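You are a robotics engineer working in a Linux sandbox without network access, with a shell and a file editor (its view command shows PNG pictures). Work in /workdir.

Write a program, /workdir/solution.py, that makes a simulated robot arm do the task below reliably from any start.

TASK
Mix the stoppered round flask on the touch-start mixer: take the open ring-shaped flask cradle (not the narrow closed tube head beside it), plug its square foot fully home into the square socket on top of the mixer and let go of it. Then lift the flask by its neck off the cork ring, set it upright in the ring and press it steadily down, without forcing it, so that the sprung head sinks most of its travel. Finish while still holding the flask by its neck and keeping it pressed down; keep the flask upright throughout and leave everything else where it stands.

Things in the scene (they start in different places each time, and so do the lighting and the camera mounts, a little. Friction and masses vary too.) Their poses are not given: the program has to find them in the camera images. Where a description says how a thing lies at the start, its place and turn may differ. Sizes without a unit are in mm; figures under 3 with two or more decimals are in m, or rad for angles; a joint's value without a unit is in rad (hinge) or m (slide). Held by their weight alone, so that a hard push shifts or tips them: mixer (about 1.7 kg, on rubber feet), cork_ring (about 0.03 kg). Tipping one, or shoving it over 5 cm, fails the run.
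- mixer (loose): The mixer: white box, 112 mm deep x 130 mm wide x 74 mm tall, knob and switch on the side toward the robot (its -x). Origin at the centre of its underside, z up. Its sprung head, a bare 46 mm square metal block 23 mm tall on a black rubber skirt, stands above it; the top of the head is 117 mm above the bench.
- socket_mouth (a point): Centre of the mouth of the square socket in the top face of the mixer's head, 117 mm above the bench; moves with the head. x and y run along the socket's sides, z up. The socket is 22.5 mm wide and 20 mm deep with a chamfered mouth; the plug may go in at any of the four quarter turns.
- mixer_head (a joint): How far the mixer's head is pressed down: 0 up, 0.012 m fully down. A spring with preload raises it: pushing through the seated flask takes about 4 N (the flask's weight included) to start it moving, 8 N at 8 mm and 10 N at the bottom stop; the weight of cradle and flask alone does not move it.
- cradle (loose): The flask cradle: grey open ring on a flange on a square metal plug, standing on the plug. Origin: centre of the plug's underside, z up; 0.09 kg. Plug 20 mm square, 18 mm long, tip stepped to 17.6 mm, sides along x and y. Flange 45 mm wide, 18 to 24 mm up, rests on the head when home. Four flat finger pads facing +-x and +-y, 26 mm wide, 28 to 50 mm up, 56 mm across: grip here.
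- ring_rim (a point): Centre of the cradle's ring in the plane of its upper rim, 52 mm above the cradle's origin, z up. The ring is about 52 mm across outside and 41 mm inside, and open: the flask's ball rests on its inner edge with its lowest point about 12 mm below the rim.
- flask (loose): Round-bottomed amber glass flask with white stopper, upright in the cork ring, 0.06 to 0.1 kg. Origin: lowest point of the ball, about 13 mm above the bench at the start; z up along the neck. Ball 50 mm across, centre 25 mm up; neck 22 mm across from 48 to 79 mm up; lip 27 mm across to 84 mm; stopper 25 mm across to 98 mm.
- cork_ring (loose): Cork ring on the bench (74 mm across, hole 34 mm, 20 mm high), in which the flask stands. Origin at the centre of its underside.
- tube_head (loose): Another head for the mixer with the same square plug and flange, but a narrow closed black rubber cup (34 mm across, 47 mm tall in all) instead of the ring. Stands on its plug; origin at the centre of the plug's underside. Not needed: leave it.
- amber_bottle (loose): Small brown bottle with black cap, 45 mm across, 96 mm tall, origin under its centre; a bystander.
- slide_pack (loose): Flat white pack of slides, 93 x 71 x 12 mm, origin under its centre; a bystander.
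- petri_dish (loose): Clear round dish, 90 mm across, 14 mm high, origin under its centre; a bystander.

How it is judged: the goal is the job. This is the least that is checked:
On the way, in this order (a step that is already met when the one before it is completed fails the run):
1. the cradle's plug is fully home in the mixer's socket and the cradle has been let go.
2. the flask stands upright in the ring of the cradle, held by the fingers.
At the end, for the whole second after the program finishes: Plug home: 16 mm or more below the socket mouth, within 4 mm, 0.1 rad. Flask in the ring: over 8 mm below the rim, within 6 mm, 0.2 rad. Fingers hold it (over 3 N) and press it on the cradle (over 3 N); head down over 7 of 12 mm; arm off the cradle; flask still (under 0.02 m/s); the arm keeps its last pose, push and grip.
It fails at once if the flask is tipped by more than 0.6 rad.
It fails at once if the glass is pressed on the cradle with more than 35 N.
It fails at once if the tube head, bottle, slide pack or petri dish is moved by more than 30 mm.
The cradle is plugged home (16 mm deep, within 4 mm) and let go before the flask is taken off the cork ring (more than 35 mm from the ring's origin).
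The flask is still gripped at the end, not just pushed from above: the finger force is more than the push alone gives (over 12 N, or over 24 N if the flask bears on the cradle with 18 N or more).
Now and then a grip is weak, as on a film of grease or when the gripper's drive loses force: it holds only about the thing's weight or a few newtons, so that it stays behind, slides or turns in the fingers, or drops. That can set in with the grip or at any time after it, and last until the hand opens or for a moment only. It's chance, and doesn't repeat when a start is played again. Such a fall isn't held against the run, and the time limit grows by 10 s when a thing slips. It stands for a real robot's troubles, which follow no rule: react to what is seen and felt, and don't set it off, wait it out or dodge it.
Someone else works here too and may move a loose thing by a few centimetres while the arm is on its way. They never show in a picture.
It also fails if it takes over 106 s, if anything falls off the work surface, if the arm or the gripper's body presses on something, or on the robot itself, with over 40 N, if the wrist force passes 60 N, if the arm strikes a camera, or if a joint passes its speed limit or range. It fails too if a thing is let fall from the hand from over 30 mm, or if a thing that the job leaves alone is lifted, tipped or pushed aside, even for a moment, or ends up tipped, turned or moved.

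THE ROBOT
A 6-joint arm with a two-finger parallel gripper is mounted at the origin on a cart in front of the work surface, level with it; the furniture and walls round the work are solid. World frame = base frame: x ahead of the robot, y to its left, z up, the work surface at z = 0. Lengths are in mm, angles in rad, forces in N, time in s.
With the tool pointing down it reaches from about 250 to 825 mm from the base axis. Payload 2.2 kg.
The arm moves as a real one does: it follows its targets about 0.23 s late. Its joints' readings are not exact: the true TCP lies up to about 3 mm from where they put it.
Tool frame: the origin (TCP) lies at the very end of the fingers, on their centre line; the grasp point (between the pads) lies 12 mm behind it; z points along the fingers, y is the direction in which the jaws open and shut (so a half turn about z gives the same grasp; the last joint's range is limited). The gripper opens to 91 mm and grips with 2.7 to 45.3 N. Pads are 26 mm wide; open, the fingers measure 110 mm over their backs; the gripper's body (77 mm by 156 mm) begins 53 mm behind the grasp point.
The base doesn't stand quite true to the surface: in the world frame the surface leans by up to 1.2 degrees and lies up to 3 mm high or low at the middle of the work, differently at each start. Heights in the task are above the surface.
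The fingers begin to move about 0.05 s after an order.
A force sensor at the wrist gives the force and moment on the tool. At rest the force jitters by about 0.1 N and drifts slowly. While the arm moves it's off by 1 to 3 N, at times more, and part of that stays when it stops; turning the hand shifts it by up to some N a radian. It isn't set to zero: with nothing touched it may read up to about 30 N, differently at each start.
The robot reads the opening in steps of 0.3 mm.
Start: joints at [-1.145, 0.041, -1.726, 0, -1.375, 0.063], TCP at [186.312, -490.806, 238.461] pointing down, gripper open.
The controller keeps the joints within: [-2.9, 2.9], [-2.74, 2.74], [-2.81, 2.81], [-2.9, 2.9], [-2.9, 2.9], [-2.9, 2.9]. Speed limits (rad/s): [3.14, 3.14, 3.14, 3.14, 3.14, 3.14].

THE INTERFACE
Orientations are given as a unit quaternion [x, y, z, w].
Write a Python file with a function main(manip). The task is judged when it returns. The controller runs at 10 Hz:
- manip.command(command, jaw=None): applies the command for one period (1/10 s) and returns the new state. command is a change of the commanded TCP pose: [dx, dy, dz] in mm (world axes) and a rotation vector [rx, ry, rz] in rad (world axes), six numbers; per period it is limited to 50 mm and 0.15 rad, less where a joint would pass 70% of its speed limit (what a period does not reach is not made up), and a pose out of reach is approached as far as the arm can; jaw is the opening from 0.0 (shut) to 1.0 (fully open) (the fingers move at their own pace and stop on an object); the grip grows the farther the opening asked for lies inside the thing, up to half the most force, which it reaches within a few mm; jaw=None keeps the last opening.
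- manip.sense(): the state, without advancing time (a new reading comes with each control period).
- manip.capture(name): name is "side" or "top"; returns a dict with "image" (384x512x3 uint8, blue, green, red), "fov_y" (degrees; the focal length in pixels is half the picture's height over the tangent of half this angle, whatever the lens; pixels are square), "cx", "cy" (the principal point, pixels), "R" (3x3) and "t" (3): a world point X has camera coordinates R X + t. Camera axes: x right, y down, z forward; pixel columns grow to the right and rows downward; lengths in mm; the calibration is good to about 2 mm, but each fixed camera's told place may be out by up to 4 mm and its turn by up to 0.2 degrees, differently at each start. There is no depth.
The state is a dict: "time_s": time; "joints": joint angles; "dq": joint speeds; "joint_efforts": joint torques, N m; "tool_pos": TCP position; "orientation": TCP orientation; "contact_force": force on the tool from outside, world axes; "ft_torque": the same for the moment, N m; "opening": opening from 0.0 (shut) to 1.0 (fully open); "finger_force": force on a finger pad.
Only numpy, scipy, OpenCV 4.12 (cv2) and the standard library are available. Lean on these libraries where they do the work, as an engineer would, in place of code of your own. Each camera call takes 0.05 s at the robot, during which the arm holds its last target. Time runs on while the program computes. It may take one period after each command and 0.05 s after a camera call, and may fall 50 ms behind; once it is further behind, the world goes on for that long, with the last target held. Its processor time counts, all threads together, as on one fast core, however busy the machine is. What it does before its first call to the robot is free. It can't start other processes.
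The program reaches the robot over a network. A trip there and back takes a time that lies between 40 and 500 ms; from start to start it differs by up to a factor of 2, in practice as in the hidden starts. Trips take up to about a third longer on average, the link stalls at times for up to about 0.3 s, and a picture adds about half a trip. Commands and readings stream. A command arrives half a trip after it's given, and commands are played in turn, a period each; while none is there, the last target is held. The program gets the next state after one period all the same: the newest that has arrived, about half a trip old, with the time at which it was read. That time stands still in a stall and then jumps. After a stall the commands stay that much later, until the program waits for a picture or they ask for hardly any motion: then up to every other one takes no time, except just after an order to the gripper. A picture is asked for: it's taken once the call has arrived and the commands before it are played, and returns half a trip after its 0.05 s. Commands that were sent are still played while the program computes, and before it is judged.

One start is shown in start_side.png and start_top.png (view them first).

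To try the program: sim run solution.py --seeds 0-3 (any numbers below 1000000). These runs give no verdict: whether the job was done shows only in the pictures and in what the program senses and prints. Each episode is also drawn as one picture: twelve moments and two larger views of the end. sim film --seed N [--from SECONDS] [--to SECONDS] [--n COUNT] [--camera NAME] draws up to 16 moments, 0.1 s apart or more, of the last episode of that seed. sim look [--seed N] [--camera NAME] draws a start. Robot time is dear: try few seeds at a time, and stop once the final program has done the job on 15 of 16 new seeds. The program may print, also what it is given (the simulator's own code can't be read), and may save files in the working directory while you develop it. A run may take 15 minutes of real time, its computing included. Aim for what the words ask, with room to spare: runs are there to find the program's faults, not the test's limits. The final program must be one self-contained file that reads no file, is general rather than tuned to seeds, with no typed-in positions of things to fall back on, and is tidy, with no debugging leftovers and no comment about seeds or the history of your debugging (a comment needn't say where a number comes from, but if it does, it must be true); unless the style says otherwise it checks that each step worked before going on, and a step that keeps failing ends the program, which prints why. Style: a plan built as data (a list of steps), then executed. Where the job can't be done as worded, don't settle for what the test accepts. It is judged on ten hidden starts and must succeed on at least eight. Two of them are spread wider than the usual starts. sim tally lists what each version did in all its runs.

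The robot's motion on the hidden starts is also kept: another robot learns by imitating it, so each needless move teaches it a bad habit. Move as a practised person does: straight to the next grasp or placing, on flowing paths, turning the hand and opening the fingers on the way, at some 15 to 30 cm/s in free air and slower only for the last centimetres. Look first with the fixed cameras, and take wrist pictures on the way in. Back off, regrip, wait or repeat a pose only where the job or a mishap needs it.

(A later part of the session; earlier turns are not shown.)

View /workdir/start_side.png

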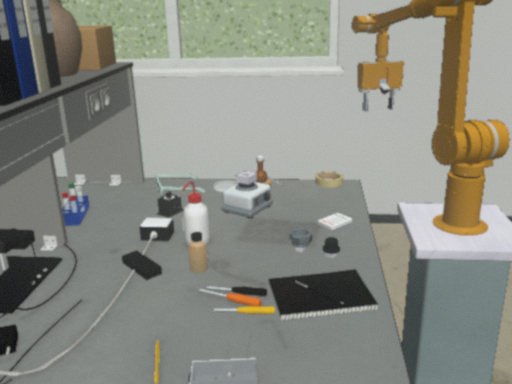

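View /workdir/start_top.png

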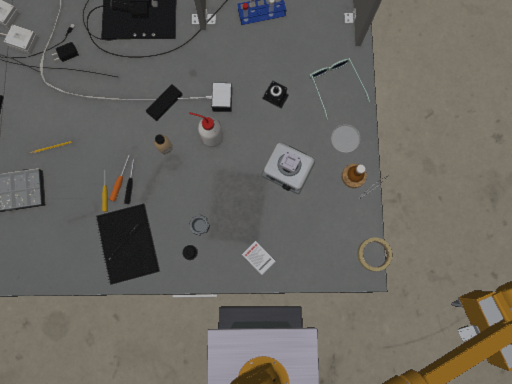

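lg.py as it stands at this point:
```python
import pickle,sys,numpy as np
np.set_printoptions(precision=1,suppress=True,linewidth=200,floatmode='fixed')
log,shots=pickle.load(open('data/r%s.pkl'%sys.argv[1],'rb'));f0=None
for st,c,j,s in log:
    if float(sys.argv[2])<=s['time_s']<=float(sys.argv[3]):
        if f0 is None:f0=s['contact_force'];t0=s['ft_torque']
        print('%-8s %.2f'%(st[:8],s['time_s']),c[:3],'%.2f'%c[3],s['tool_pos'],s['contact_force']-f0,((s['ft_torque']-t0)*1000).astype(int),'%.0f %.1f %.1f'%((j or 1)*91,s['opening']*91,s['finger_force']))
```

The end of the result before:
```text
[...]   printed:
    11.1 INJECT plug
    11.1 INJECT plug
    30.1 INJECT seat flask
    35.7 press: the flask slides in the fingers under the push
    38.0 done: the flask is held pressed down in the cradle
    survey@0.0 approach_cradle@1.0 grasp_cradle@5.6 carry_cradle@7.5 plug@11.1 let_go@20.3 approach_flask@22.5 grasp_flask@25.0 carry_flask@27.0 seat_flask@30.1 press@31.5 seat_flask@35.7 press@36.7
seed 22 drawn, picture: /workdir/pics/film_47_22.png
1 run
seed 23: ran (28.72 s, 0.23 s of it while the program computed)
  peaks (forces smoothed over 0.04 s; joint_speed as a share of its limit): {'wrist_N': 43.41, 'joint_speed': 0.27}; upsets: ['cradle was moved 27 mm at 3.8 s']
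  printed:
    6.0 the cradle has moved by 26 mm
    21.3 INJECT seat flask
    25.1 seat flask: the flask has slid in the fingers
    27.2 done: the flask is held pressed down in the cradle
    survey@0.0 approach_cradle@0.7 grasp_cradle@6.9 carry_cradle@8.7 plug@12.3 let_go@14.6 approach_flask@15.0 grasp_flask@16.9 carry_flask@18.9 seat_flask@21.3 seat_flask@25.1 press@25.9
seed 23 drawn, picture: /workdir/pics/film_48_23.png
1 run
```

```bash
cd /workdir && python3 lg.py 22 11.1 22.6 | awk 'NR%2'; echo; python3 lg.py 23 21.2 27.5; sim film --seed 23 --from 21.5 --to 27 --n 12;  sim film --seed 22 --from 12 --to 24 --n 12
```

```text
plug     11.24 [675.8  -2.2 164.9] 0.16 [674.9  -0.6 170.8] [0.0 0.0 0.0] [0 0 0] 56 56.0 22.6
plug     11.43 [675.8  -4.9 154.9] 0.16 [674.9  -0.6 170.7] [0.2 0.0 0.1] [12 -3  3] 56 56.0 22.6
plug     11.63 [675.8  -4.9 144.9] 0.16 [675.4  -0.7 170.1] [ 0.0 -0.2  0.2] [ -7  10 -13] 56 56.0 22.6
plug     11.82 [675.8  -4.9 139.0] 0.16 [675.8  -3.1 164.0] [ 0.6 -0.3  0.1] [1 6 0] 56 56.3 0.8
plug     12.03 [675.8  -4.9 137.6] 0.16 [675.9  -4.9 154.3] [0.2 0.1 0.5] [-9 15  8] 56 56.3 0.8
plug     12.23 [675.8  -4.9 137.2] 0.16 [675.8  -5.1 145.2] [-0.1 -0.0 -0.2] [ 7 18  1] 56 56.3 0.8
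plug     12.45 [675.8  -4.9 135.0] 0.16 [676.3  -5.1 141.1] [-0.2  0.4  3.5] [125  56   7] 56 56.3 1.2
plug     12.65 [675.8  -4.9 135.0] 0.16 [676.4  -5.0 139.5] [-0.2  1.1  5.4] [215  64   1] 56 56.3 2.1
plug     12.80 [675.8  -4.9 135.0] 0.16 [676.3  -5.0 138.4] [-0.1  1.2  5.7] [258  29  11] 56 56.3 2.2
plug     13.03 [675.8  -4.9 135.0] 0.16 [676.3  -5.0 136.7] [-0.2  1.6  6.5] [295  27   9] 56 56.3 2.6
plug     13.24 [675.8  -4.9 135.0] 0.16 [676.3  -5.0 136.5] [-0.0  1.3  6.6] [279  57  13] 56 56.3 2.6
plug     13.45 [674.5  -3.6 135.0] 0.16 [676.3  -5.0 136.5] [-0.4  1.5  6.5] [291  42  14] 56 56.3 2.6
plug     13.65 [674.5  -3.6 135.0] 0.16 [676.3  -5.0 136.5] [-0.2  1.4  6.8] [286  66  12] 56 56.3 2.6
plug     13.84 [674.5  -3.6 135.0] 0.16 [675.7  -5.1 135.5] [0.3 2.0 6.3] [305 -65   8] 56 56.3 2.7
plug     14.05 [674.5  -3.6 135.0] 0.16 [675.3  -5.1 134.8] [1.0 1.3 6.6] [ 215 -158   25] 56 56.3 2.9
plug     14.23 [674.2  -1.8 135.0] 0.16 [675.2  -5.1 134.7] [0.8 1.4 6.6] [ 200 -172   29] 56 56.3 2.9
plug     14.44 [674.2  -1.8 135.0] 0.16 [675.2  -5.1 134.7] [1.0 1.2 6.6] [ 208 -189   22] 56 56.3 2.9
plug     14.58 [674.2  -1.8 135.0] 0.16 [675.2  -5.1 134.7] [0.9 1.3 6.8] [ 186 -185   15] 56 56.3 2.9
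plug     14.83 [674.2  -1.8 135.0] 0.16 [674.7  -5.1 134.2] [0.9 0.9 6.7] [ 188 -156    6] 56 56.3 3.0
plug     15.04 [674.2  -1.8 135.0] 0.16 [674.7  -5.1 134.2] [0.9 0.9 6.7] [ 175 -217    6] 56 56.3 3.0
plug     15.24 [673.0  -0.5 135.0] 0.16 [674.7  -5.1 134.2] [1.1 0.8 6.9] [ 149 -223   19] 56 56.3 3.0
plug     15.45 [673.0  -0.5 135.0] 0.16 [674.7  -5.1 134.2] [1.2 1.0 6.9] [ 169 -229   25] 56 56.3 3.0
plug     15.57 [673.0  -0.5 135.0] 0.16 [674.4  -5.1 133.7] [1.0 0.8 7.0] [ 155 -191   15] 56 56.3 3.2
plug     15.83 [673.0  -0.5 135.0] 0.16 [673.7  -5.1 132.5] [1.2 0.0 7.3] [   3 -228   26] 56 56.3 3.5
plug     16.05 [672.0   1.1 135.0] 0.16 [673.6  -5.1 132.4] [ 1.7 -0.0  7.3] [ -42 -296   24] 56 56.3 3.4
plug     16.23 [672.0   1.1 135.0] 0.16 [673.6  -5.1 132.4] [ 1.7 -0.1  7.3] [ -44 -297   13] 56 56.3 3.4
plug     16.44 [672.0   1.1 135.0] 0.16 [673.4  -5.1 132.2] [ 1.4 -0.4  7.1] [-104 -277   27] 56 56.3 3.6
plug     16.65 [672.0   1.1 135.0] 0.16 [672.4  -4.2 132.1] [ 0.9 -0.5  7.0] [-173 -146   15] 56 56.3 3.6
plug     16.86 [672.0   1.1 135.0] 0.16 [672.2  -4.0 132.1] [ 1.0 -0.6  6.9] [-227 -171   11] 56 56.3 3.6
plug     17.02 [672.1   2.9 135.0] 0.16 [672.2  -4.0 132.1] [ 0.9 -0.5  7.0] [-152 -158   19] 56 56.3 3.6
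plug     17.24 [672.1   2.9 135.0] 0.16 [672.2  -4.0 132.1] [ 0.9 -0.5  7.0] [-171 -165   16] 56 56.3 3.6
plug     17.43 [672.1   2.9 135.0] 0.16 [672.1  -3.5 132.1] [-0.0 -0.7  6.7] [-222  -11    0] 56 56.3 3.6
plug     17.64 [672.1   2.9 135.0] 0.16 [672.1  -2.1 132.0] [-0.1 -0.9  5.8] [-216   95   -4] 56 56.3 4.7
plug     17.82 [672.7   4.6 135.0] 0.16 [670.9  -0.2 131.5] [ 1.3 -0.2 -0.0] [  -8 -276   10] 56 56.3 4.4
plug     18.03 [672.7   4.6 135.0] 0.16 [671.1   1.4 133.6] [ 0.3 -1.7 -0.3] [-328  -33   -5] 56 56.3 4.6
plug     18.25 [672.7   4.6 135.0] 0.16 [671.3   1.6 134.5] [ 0.4 -2.9 -0.4] [-559  -73    1] 56 56.3 4.7
plug     18.43 [672.7   4.6 135.0] 0.16 [671.3   1.9 134.5] [ 0.8 -6.0 -0.1] [-1235  -134     1] 56 56.3 5.4
plug     18.64 [672.7   4.6 135.0] 0.16 [671.3   2.0 134.5] [ 0.8 -6.4  0.0] [-1292  -116   -11] 56 56.3 5.5
plug     18.86 [671.6   0.6 126.7] 0.16 [671.3   2.0 134.5] [ 0.7 -6.3  0.1] [-1309  -133     5] 56 56.3 5.6
plug     18.90 [671.6  -0.6 124.3] 0.16 [671.3   2.0 134.5] [ 1.0 -6.4  0.1] [-1299  -112     1] 56 56.3 5.6
plug     19.19 [671.6  -0.6 123.7] 0.16 [671.3   2.0 134.5] [ 0.9 -6.3  0.2] [-1300  -119     0] 56 56.3 5.6
plug     19.45 [671.6  -0.6 123.5] 0.16 [673.4   2.1 133.4] [-0.9 -5.7  1.8] [-1184   151   -45] 56 56.3 5.5
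plug     19.62 [671.6  -0.6 122.3] 0.16 [673.4   1.9 131.9] [-0.7 -4.9  1.5] [-1007   177   -47] 56 56.3 5.3
plug     19.85 [671.6  -0.6 121.4] 0.16 [673.1   1.5 128.9] [ 0.2 -2.5  0.4] [-396  -22  -16] 56 56.3 4.9
plug     20.05 [671.6  -0.6 121.2] 0.16 [672.0   0.7 125.1] [ 0.1 -0.1 -0.4] [-4 15 10] 56 56.3 4.8
plug     20.25 [671.6  -0.6 121.1] 0.16 [671.8  -0.5 123.3] [-0.0 -0.0  0.2] [4 6 5] 56 56.3 4.8
let go   20.46 [671.6  -0.6 121.1] 0.16 [671.8  -1.1 122.4] [0.1 0.2 0.1] [49 -1  0] 78 56.3 4.8
let go   20.63 [671.6  -0.6 121.1] 0.16 [671.7  -0.9 122.1] [ 0.5 -0.1  0.3] [ 12 -23   6] 78 56.3 4.8
let go   20.83 [671.6  -0.6 121.1] 0.16 [671.8  -1.0 122.1] [ 0.4 -0.2  1.0] [-7  1 14] 78 58.7 0.0
let go   21.03 [671.6  -0.6 121.6] 0.16 [671.7  -1.0 122.0] [ 0.4 -0.1  0.8] [ 5 -4  2] 78 76.5 0.0
let go   21.25 [671.6  -0.6 135.1] 0.16 [671.7  -1.0 122.0] [ 0.2 -0.1  1.0] [  9 -10   7] 78 78.0 0.0
let go   21.45 [671.7  -0.7 165.6] 0.16 [671.7  -1.0 122.0] [ 0.2 -0.0  1.2] [ 0 -5 11] 78 78.0 0.0
let go   21.62 [671.7  -0.8 189.5] 0.16 [671.7  -1.0 122.0] [ 0.3 -0.1  1.0] [ 8 -8 -6] 78 78.0 0.0
let go   21.82 [671.8  -0.8 194.0] 0.16 [667.5  -1.2 128.0] [ 0.5 -0.6  0.0] [ 1 23  4] 78 78.0 0.0

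seat fla 21.32 [546.8 -28.6 227.8] -0.37 [547.1 -30.0 239.2] [0.0 0.0 0.0] [0 0 0] 12 25.4 22.7
seat fla 21.46 [546.8 -28.6 227.8] -0.37 [547.7 -29.4 238.6] [ 0.3  0.2 -0.0] [-10  17  10] 29 25.4 22.7
seat fla 21.57 [546.8 -28.6 227.8] -0.37 [548.0 -29.2 238.3] [-0.2  0.3 -0.5] [-16  34   5] 29 25.4 22.7
seat fla 21.67 [546.8 -28.6 227.8] -0.37 [549.3 -29.1 237.4] [ 0.2 -0.1  0.9] [-17  -1  13] 29 26.9 0.0
seat fla 21.77 [546.8 -28.6 227.8] -0.37 [548.8 -29.0 233.8] [0.4 0.1 0.4] [-21   1   6] 12 29.1 0.0
seat fla 21.87 [546.8 -28.6 222.8] -0.37 [548.0 -29.0 231.2] [0.1 0.1 0.6] [-15  26   8] 12 29.4 0.0
seat fla 21.97 [546.8 -28.6 217.8] -0.37 [547.5 -29.0 229.9] [-0.1  0.3  0.7] [12  3  6] 12 27.5 0.1
seat fla 22.07 [546.8 -28.6 212.8] -0.37 [547.5 -28.9 229.5] [-0.1  0.3  2.6] [48 36 10] 12 23.6 22.7
seat fla 22.15 [546.8 -28.6 207.8] -0.37 [547.7 -28.9 229.0] [-0.7  0.4  4.7] [ 10 117  25] 12 23.6 22.6
seat fla 22.25 [546.8 -28.6 202.8] -0.37 [547.7 -29.0 226.0] [-0.0  0.3  5.6] [ -5 129  15] 12 23.6 22.6
seat fla 22.38 [546.8 -28.6 199.3] -0.37 [547.7 -29.0 220.8] [-0.3  0.6  8.2] [ -6 146  16] 12 23.6 22.7
seat fla 22.47 [546.8 -28.6 199.9] -0.37 [547.9 -29.0 217.7] [-0.8 -0.2  9.8] [-33 225  18] 12 23.6 22.7
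seat fla 22.57 [546.8 -28.6 199.9] -0.37 [549.1 -29.4 216.5] [-3.1  1.0 24.6] [128 724   6] 12 23.6 22.7
seat fla 22.66 [546.8 -28.6 199.9] -0.37 [550.6 -29.7 216.2] [-4.8  1.2 35.4] [ 119 1054   35] 12 23.6 22.6
seat fla 22.76 [546.8 -28.6 199.9] -0.37 [552.1 -30.0 215.8] [-5.2  0.8 40.8] [ 118 1066   21] 12 23.6 22.7
seat fla 22.84 [546.8 -28.6 199.9] -0.37 [553.0 -30.1 215.6] [-5.0  0.2 42.3] [ 26 991  24] 12 23.6 22.6
seat fla 22.98 [546.8 -28.6 199.9] -0.37 [553.8 -30.2 215.4] [-3.6  0.5 42.9] [-16 812   1] 12 23.6 22.8
seat fla 23.06 [546.8 -28.6 199.9] -0.37 [553.9 -30.2 215.4] [-3.9  0.5 43.4] [-10 841  20] 12 23.6 22.8
seat fla 23.15 [546.8 -28.6 199.9] -0.37 [554.0 -30.2 215.4] [-3.8  0.5 43.5] [ -8 866   3] 12 23.6 22.8
seat fla 23.26 [546.8 -28.6 199.9] -0.37 [554.0 -30.2 215.4] [-4.0  0.3 43.8] [-31 867  18] 12 23.6 22.8
seat fla 23.38 [546.8 -28.6 199.9] -0.37 [554.0 -30.2 215.4] [-4.0  0.4 44.0] [ -8 876  13] 52 23.6 22.8
seat fla 23.46 [546.8 -28.6 199.9] -0.37 [554.0 -30.2 215.4] [-3.8  0.4 43.8] [-27 871   8] 52 23.6 22.8
seat fla 23.57 [546.8 -28.6 199.9] -0.37 [554.1 -30.2 215.4] [-4.0  0.4 43.8] [-38 862  11] 52 23.6 22.8
seat fla 23.65 [546.8 -28.6 199.9] -0.37 [552.2 -30.2 209.9] [ 0.4  1.9 -2.0] [91 -7 24] 52 28.8 0.0
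seat fla 23.73 [546.8 -28.6 199.9] -0.37 [547.3 -30.3 201.5] [-0.0  0.2  0.0] [-27  22  -3] 52 37.3 0.0
seat fla 23.88 [546.5 -28.5 199.9] -0.37 [546.3 -29.9 199.1] [ 0.1 -0.2  0.5] [-11   7   7] 52 50.5 0.0
seat fla 23.96 [546.5 -28.5 199.9] -0.37 [546.3 -29.5 199.1] [0.2 0.1 0.6] [-11  21  10] 52 51.7 0.0
seat fla 24.07 [546.5 -28.5 199.9] -0.37 [546.2 -29.3 199.1] [-0.0 -0.1  0.6] [-13  12   3] 52 52.0 0.0
seat fla 24.18 [546.5 -28.5 199.9] -0.37 [546.2 -29.2 199.0] [0.2 0.1 0.7] [-20  14  18] 52 52.0 0.0
seat fla 24.26 [546.5 -28.5 199.9] -0.37 [546.2 -29.1 199.0] [0.2 0.2 0.9] [-21  15  18] 52 52.0 0.0
seat fla 24.35 [546.5 -28.5 199.9] -0.37 [546.2 -29.0 199.0] [0.1 0.2 0.7] [-10   0  -5] 52 52.0 0.0
seat fla 24.45 [546.5 -28.5 199.9] -0.37 [546.2 -29.0 199.0] [0.1 0.1 0.6] [-13  32  23] 12 52.0 0.0
seat fla 24.56 [546.5 -28.5 199.9] -0.37 [546.2 -29.0 199.0] [0.2 0.1 0.6] [-29  27   2] 12 52.0 0.0
seat fla 24.67 [546.5 -28.5 199.9] -0.37 [546.2 -29.0 199.0] [0.2 0.0 0.6] [-26  18  13] 12 52.0 0.0
seat fla 24.77 [546.5 -28.5 199.9] -0.37 [546.2 -28.9 199.0] [-0.2  0.1  0.8] [-6 19  1] 12 45.3 0.0
seat fla 24.83 [546.5 -28.5 199.9] -0.37 [546.2 -28.9 199.0] [0.1 0.0 0.5] [-20  20   9] 12 38.2 0.0
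seat fla 24.95 [546.5 -28.5 199.9] -0.37 [546.2 -28.9 199.0] [-0.0 -0.1  0.9] [-10  -1  16] 12 25.4 11.9
seat fla 25.07 [546.5 -28.5 199.9] -0.37 [546.2 -28.9 199.0] [0.2 0.4 0.9] [30 -6  7] 12 24.8 22.6
seat fla 25.15 [546.4 -28.5 194.9] -0.37 [546.2 -28.9 199.2] [ 0.2  0.2 -0.1] [ -1 -27  14] 12 24.8 22.6
seat fla 25.27 [546.4 -28.5 192.5] -0.37 [546.3 -28.9 199.6] [ 0.2 -0.0 -0.5] [-24  21   4] 12 24.8 22.7
seat fla 25.35 [546.4 -28.5 191.2] -0.37 [546.3 -28.9 199.8] [ 0.0  0.2 -0.4] [-18  12  -2] 12 24.8 22.6
seat fla 25.47 [546.4 -28.5 190.6] -0.37 [546.3 -28.9 199.9] [ 0.2  0.1 -0.2] [-15   5   7] 12 24.8 22.7
seat fla 25.53 [546.4 -28.5 190.3] -0.37 [546.3 -28.9 199.9] [ 0.1  0.1 -0.4] [-21  10  11] 12 24.8 22.7
seat fla 25.63 [546.4 -28.5 190.2] -0.37 [547.7 -28.9 199.6] [-0.2  0.0 -0.1] [-38  51  10] 12 24.8 22.7
seat fla 25.77 [546.4 -28.5 190.1] -0.37 [547.9 -28.9 197.8] [-0.7 -0.0  4.7] [-51 109   7] 12 24.8 22.6
seat fla 25.87 [546.4 -28.5 190.0] -0.37 [547.7 -28.9 196.3] [-0.4  0.5  5.0] [-34  74   6] 12 24.8 22.6
press    25.93 [546.4 -28.5 188.5] -0.37 [547.5 -28.9 195.0] [0.1 0.6 5.5] [ 7 51  3] 12 24.8 22.6
press    26.06 [546.4 -28.5 187.0] -0.37 [547.3 -28.9 193.4] [-0.1  0.4  6.3] [34  8 22] 12 24.8 22.6
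press    26.16 [546.4 -28.5 185.5] -0.37 [547.4 -28.9 193.2] [-0.2  0.1  6.4] [ 8 34 -6] 12 24.8 22.6
press    26.27 [546.4 -28.5 185.5] -0.37 [547.4 -28.9 192.9] [-0.3  0.3  6.7] [11 56  5] 12 24.8 22.6
press    26.37 [546.4 -28.5 185.5] -0.37 [547.5 -28.9 192.2] [-0.0  0.3  7.1] [ 0 46  4] 12 24.8 22.6
press    26.46 [546.4 -28.5 185.5] -0.37 [547.5 -28.9 191.2] [-0.2  0.1  7.9] [-19  63  22] 12 24.8 22.6
press    26.55 [546.4 -28.5 185.5] -0.37 [547.5 -28.9 190.2] [-0.1  0.0  8.0] [-6 78 20] 12 24.8 22.6
press    26.65 [546.4 -28.5 185.5] -0.37 [547.6 -28.9 189.5] [-0.3  0.3  8.3] [-25  90  25] 12 24.8 22.6
press    26.77 [546.4 -28.5 185.5] -0.37 [547.6 -28.9 189.2] [-0.3  0.2  8.4] [-20 100  15] 12 24.8 22.6
press    26.87 [546.4 -28.5 185.5] -0.37 [547.6 -28.9 189.1] [-0.5  0.2  8.6] [-30  86  22] 12 24.8 22.6
press    26.95 [546.4 -28.5 185.5] -0.37 [547.7 -28.9 189.0] [-0.5  0.3  8.3] [-42  85  12] 12 24.8 22.6
press    27.05 [546.4 -28.5 185.5] -0.37 [547.7 -28.9 189.0] [-0.5  0.2  8.5] [-47 116  15] 12 24.8 22.6
press    27.18 [546.4 -28.5 185.5] -0.37 [547.7 -28.9 189.0] [-0.5  0.3  8.6] [-36 106  15] 12 24.8 22.6
picture: /workdir/pics/part_1_23.png
picture: /workdir/pics/part_2_22.png
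```

View /workdir/pics/part_1_23.png

```bash
cd /workdir && python3 lg.py 22 30 38.2 | awk 'NR%2'
```

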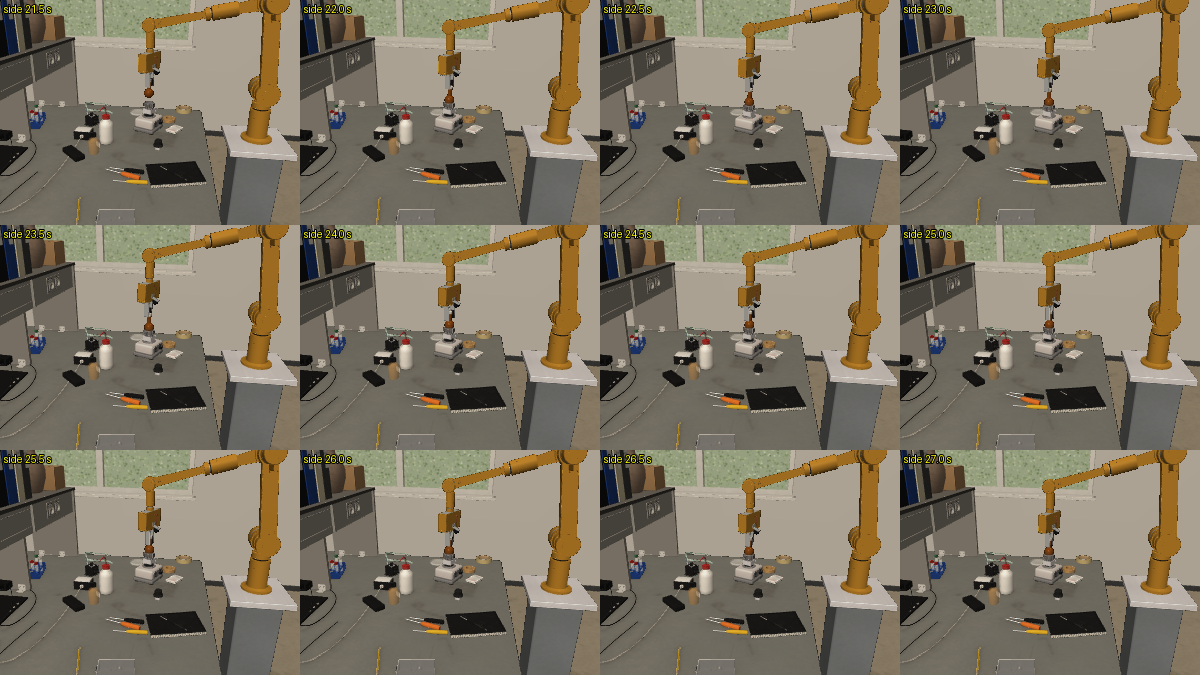

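```text
seat fla 30.20 [675.1  -1.4 227.0] 0.16 [674.6  -2.5 233.6] [0.0 0.0 0.0] [0 0 0] 12 25.1 22.6
seat fla 30.40 [675.1  -1.4 217.0] 0.16 [674.9  -2.0 232.9] [-0.2  0.1 -0.3] [ -6  15 -10] 12 25.1 22.6
seat fla 30.60 [675.1  -1.4 207.0] 0.16 [675.3  -1.8 232.6] [-0.1  0.1 -0.3] [ -4  16 -15] 26 25.7 22.7
seat fla 30.79 [675.1  -1.4 197.0] 0.16 [678.5  -1.6 230.8] [-0.1 -0.2  0.4] [ -9  -6 -11] 26 25.7 22.6
seat fla 31.00 [675.1  -1.4 193.2] 0.16 [676.8  -1.7 218.9] [-0.8 -0.2 -0.2] [  0  15 -10] 26 25.7 22.7
seat fla 31.19 [675.1  -1.4 192.3] 0.16 [675.7  -1.7 208.0] [-0.4 -0.2 -0.5] [-24  23  -9] 26 26.3 7.4
seat fla 31.37 [675.1  -1.4 192.1] 0.16 [675.8  -1.7 201.0] [-0.5  1.0  4.6] [ 93  88 -16] 26 26.3 7.3
press    31.58 [675.1  -1.4 191.0] 0.16 [675.9  -1.7 196.7] [-0.6  0.4  6.8] [101 103 -12] 26 26.3 7.3
press    31.78 [675.1  -1.4 190.0] 0.16 [676.1  -1.7 195.5] [-1.0  0.5  7.2] [101 144  -1] 26 26.3 7.3
press    31.97 [675.1  -1.4 190.0] 0.16 [676.2  -1.7 195.2] [-1.0  0.4  7.5] [123 139  -3] 26 26.3 7.3
press    32.13 [675.1  -1.4 190.0] 0.16 [676.2  -1.7 194.5] [-1.0  0.4  7.8] [ 97 153  -4] 26 26.3 7.2
press    32.35 [675.1  -1.4 190.0] 0.16 [676.3  -1.7 193.5] [-0.9  0.3  7.8] [104 165   0] 26 26.3 7.2
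press    32.59 [675.1  -1.4 190.0] 0.16 [676.3  -1.7 193.4] [-1.0  0.5  8.2] [111 168 -11] 26 26.3 7.2
press    32.82 [675.1  -1.4 191.3] 0.16 [676.3  -1.7 193.4] [-1.2  0.4  8.6] [105 171 -19] 26 26.3 7.2
press    33.01 [675.1  -1.4 196.0] 0.16 [676.3  -1.7 193.4] [-1.1  0.3  8.3] [115 161   9] 26 26.3 7.2
press    33.21 [675.1  -1.4 196.0] 0.16 [676.3  -1.7 193.4] [-1.0  0.4  8.3] [114 153   2] 26 26.3 7.2
press    33.40 [675.1  -1.4 196.0] 0.16 [676.3  -1.7 193.4] [-1.1  0.2  8.4] [ 99 179  -7] 26 26.3 7.2
press    33.62 [675.1  -1.4 196.0] 0.16 [675.8  -1.7 193.4] [-0.4  0.4  8.1] [88 56 -2] 26 26.3 7.3
press    33.82 [675.1  -1.4 196.0] 0.16 [675.6  -1.8 193.4] [-0.0  0.6  7.9] [ 92 -11  -9] 26 26.3 7.3
press    34.01 [675.1  -1.4 196.0] 0.16 [675.5  -1.8 193.4] [-0.2  0.6  8.0] [102  -6   0] 52 26.3 7.3
press    34.18 [675.1  -1.4 196.0] 0.16 [675.5  -1.8 193.4] [0.2 0.3 8.1] [ 96 -24 -22] 52 26.3 7.3
press    34.40 [674.9  -1.4 196.0] 0.16 [674.5  -1.8 193.1] [-0.1 -0.0  1.4] [ 11 -23 -15] 52 39.2 0.0
press    34.62 [674.9  -1.4 196.0] 0.16 [673.6  -1.8 193.1] [-0.1  0.2  0.7] [ -7 -13 -17] 52 51.7 0.0
press    34.79 [674.9  -1.4 196.0] 0.16 [674.2  -1.8 194.2] [-0.1  0.0  0.4] [-20   0   0] 52 52.0 0.0
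press    34.99 [674.9  -1.4 196.0] 0.16 [674.8  -1.8 195.1] [-0.0  0.3  0.4] [ -8   1 -18] 12 52.0 0.0
press    35.18 [674.9  -1.4 196.0] 0.16 [674.9  -1.8 195.3] [-0.2  0.1  0.5] [ -1  -4 -20] 12 52.0 0.0
press    35.39 [674.9  -1.4 196.0] 0.16 [675.0  -1.8 196.4] [-0.0  0.1  0.6] [-9 13  2] 12 49.6 0.0
press    35.56 [674.9  -1.4 196.0] 0.16 [675.0  -1.8 196.6] [-0.1 -0.1  0.6] [-15  23  -6] 12 32.7 0.0
seat fla 35.81 [674.9  -1.4 191.8] 0.16 [675.0  -1.8 196.7] [-0.2  0.0  0.3] [-37   1 -13] 12 24.8 22.6
seat fla 36.01 [674.9  -1.4 188.7] 0.16 [675.0  -1.8 196.7] [-0.1 -0.0  0.4] [-29  16 -15] 12 24.8 22.6
seat fla 36.18 [674.9  -1.4 187.9] 0.16 [675.0  -1.8 196.7] [-0.3  0.1  0.5] [-29   7  -8] 12 24.8 22.6
seat fla 36.38 [674.9  -1.4 187.7] 0.16 [675.0  -1.8 196.7] [-0.3 -0.0  0.5] [-37  18 -11] 12 24.8 22.6
seat fla 36.61 [674.9  -1.4 187.7] 0.16 [677.5  -1.7 196.3] [-0.7  0.3  4.0] [25 95 -2] 12 24.8 22.6
press    36.78 [674.9  -1.4 186.4] 0.16 [676.8  -1.7 193.8] [-0.1  0.2  5.4] [-14 -21 -10] 12 24.8 22.6
press    37.02 [674.9  -1.4 183.7] 0.16 [676.2  -1.8 191.1] [0.5 0.1 6.7] [-40 -81   1] 12 24.8 22.6
press    37.22 [674.9  -1.4 183.7] 0.16 [676.3  -1.8 191.1] [0.4 0.1 6.7] [-29 -61 -17] 12 24.8 22.6
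press    37.40 [674.9  -1.4 183.7] 0.16 [676.4  -1.8 190.1] [ 0.1 -0.1  6.9] [-38 -64 -13] 12 24.8 22.6
press    37.62 [674.9  -1.4 183.7] 0.16 [676.4  -1.8 188.1] [ 0.1 -0.1  8.0] [-33 -23  -8] 12 24.8 22.6
press    37.78 [674.9  -1.4 183.7] 0.16 [676.5  -1.8 187.8] [ 0.0 -0.0  8.2] [-29  -7 -10] 12 24.8 22.6
press    38.02 [674.9  -1.4 183.7] 0.16 [676.5  -1.8 187.8] [-0.1  0.1  8.4] [-21 -35  -3] 12 24.8 22.6
```

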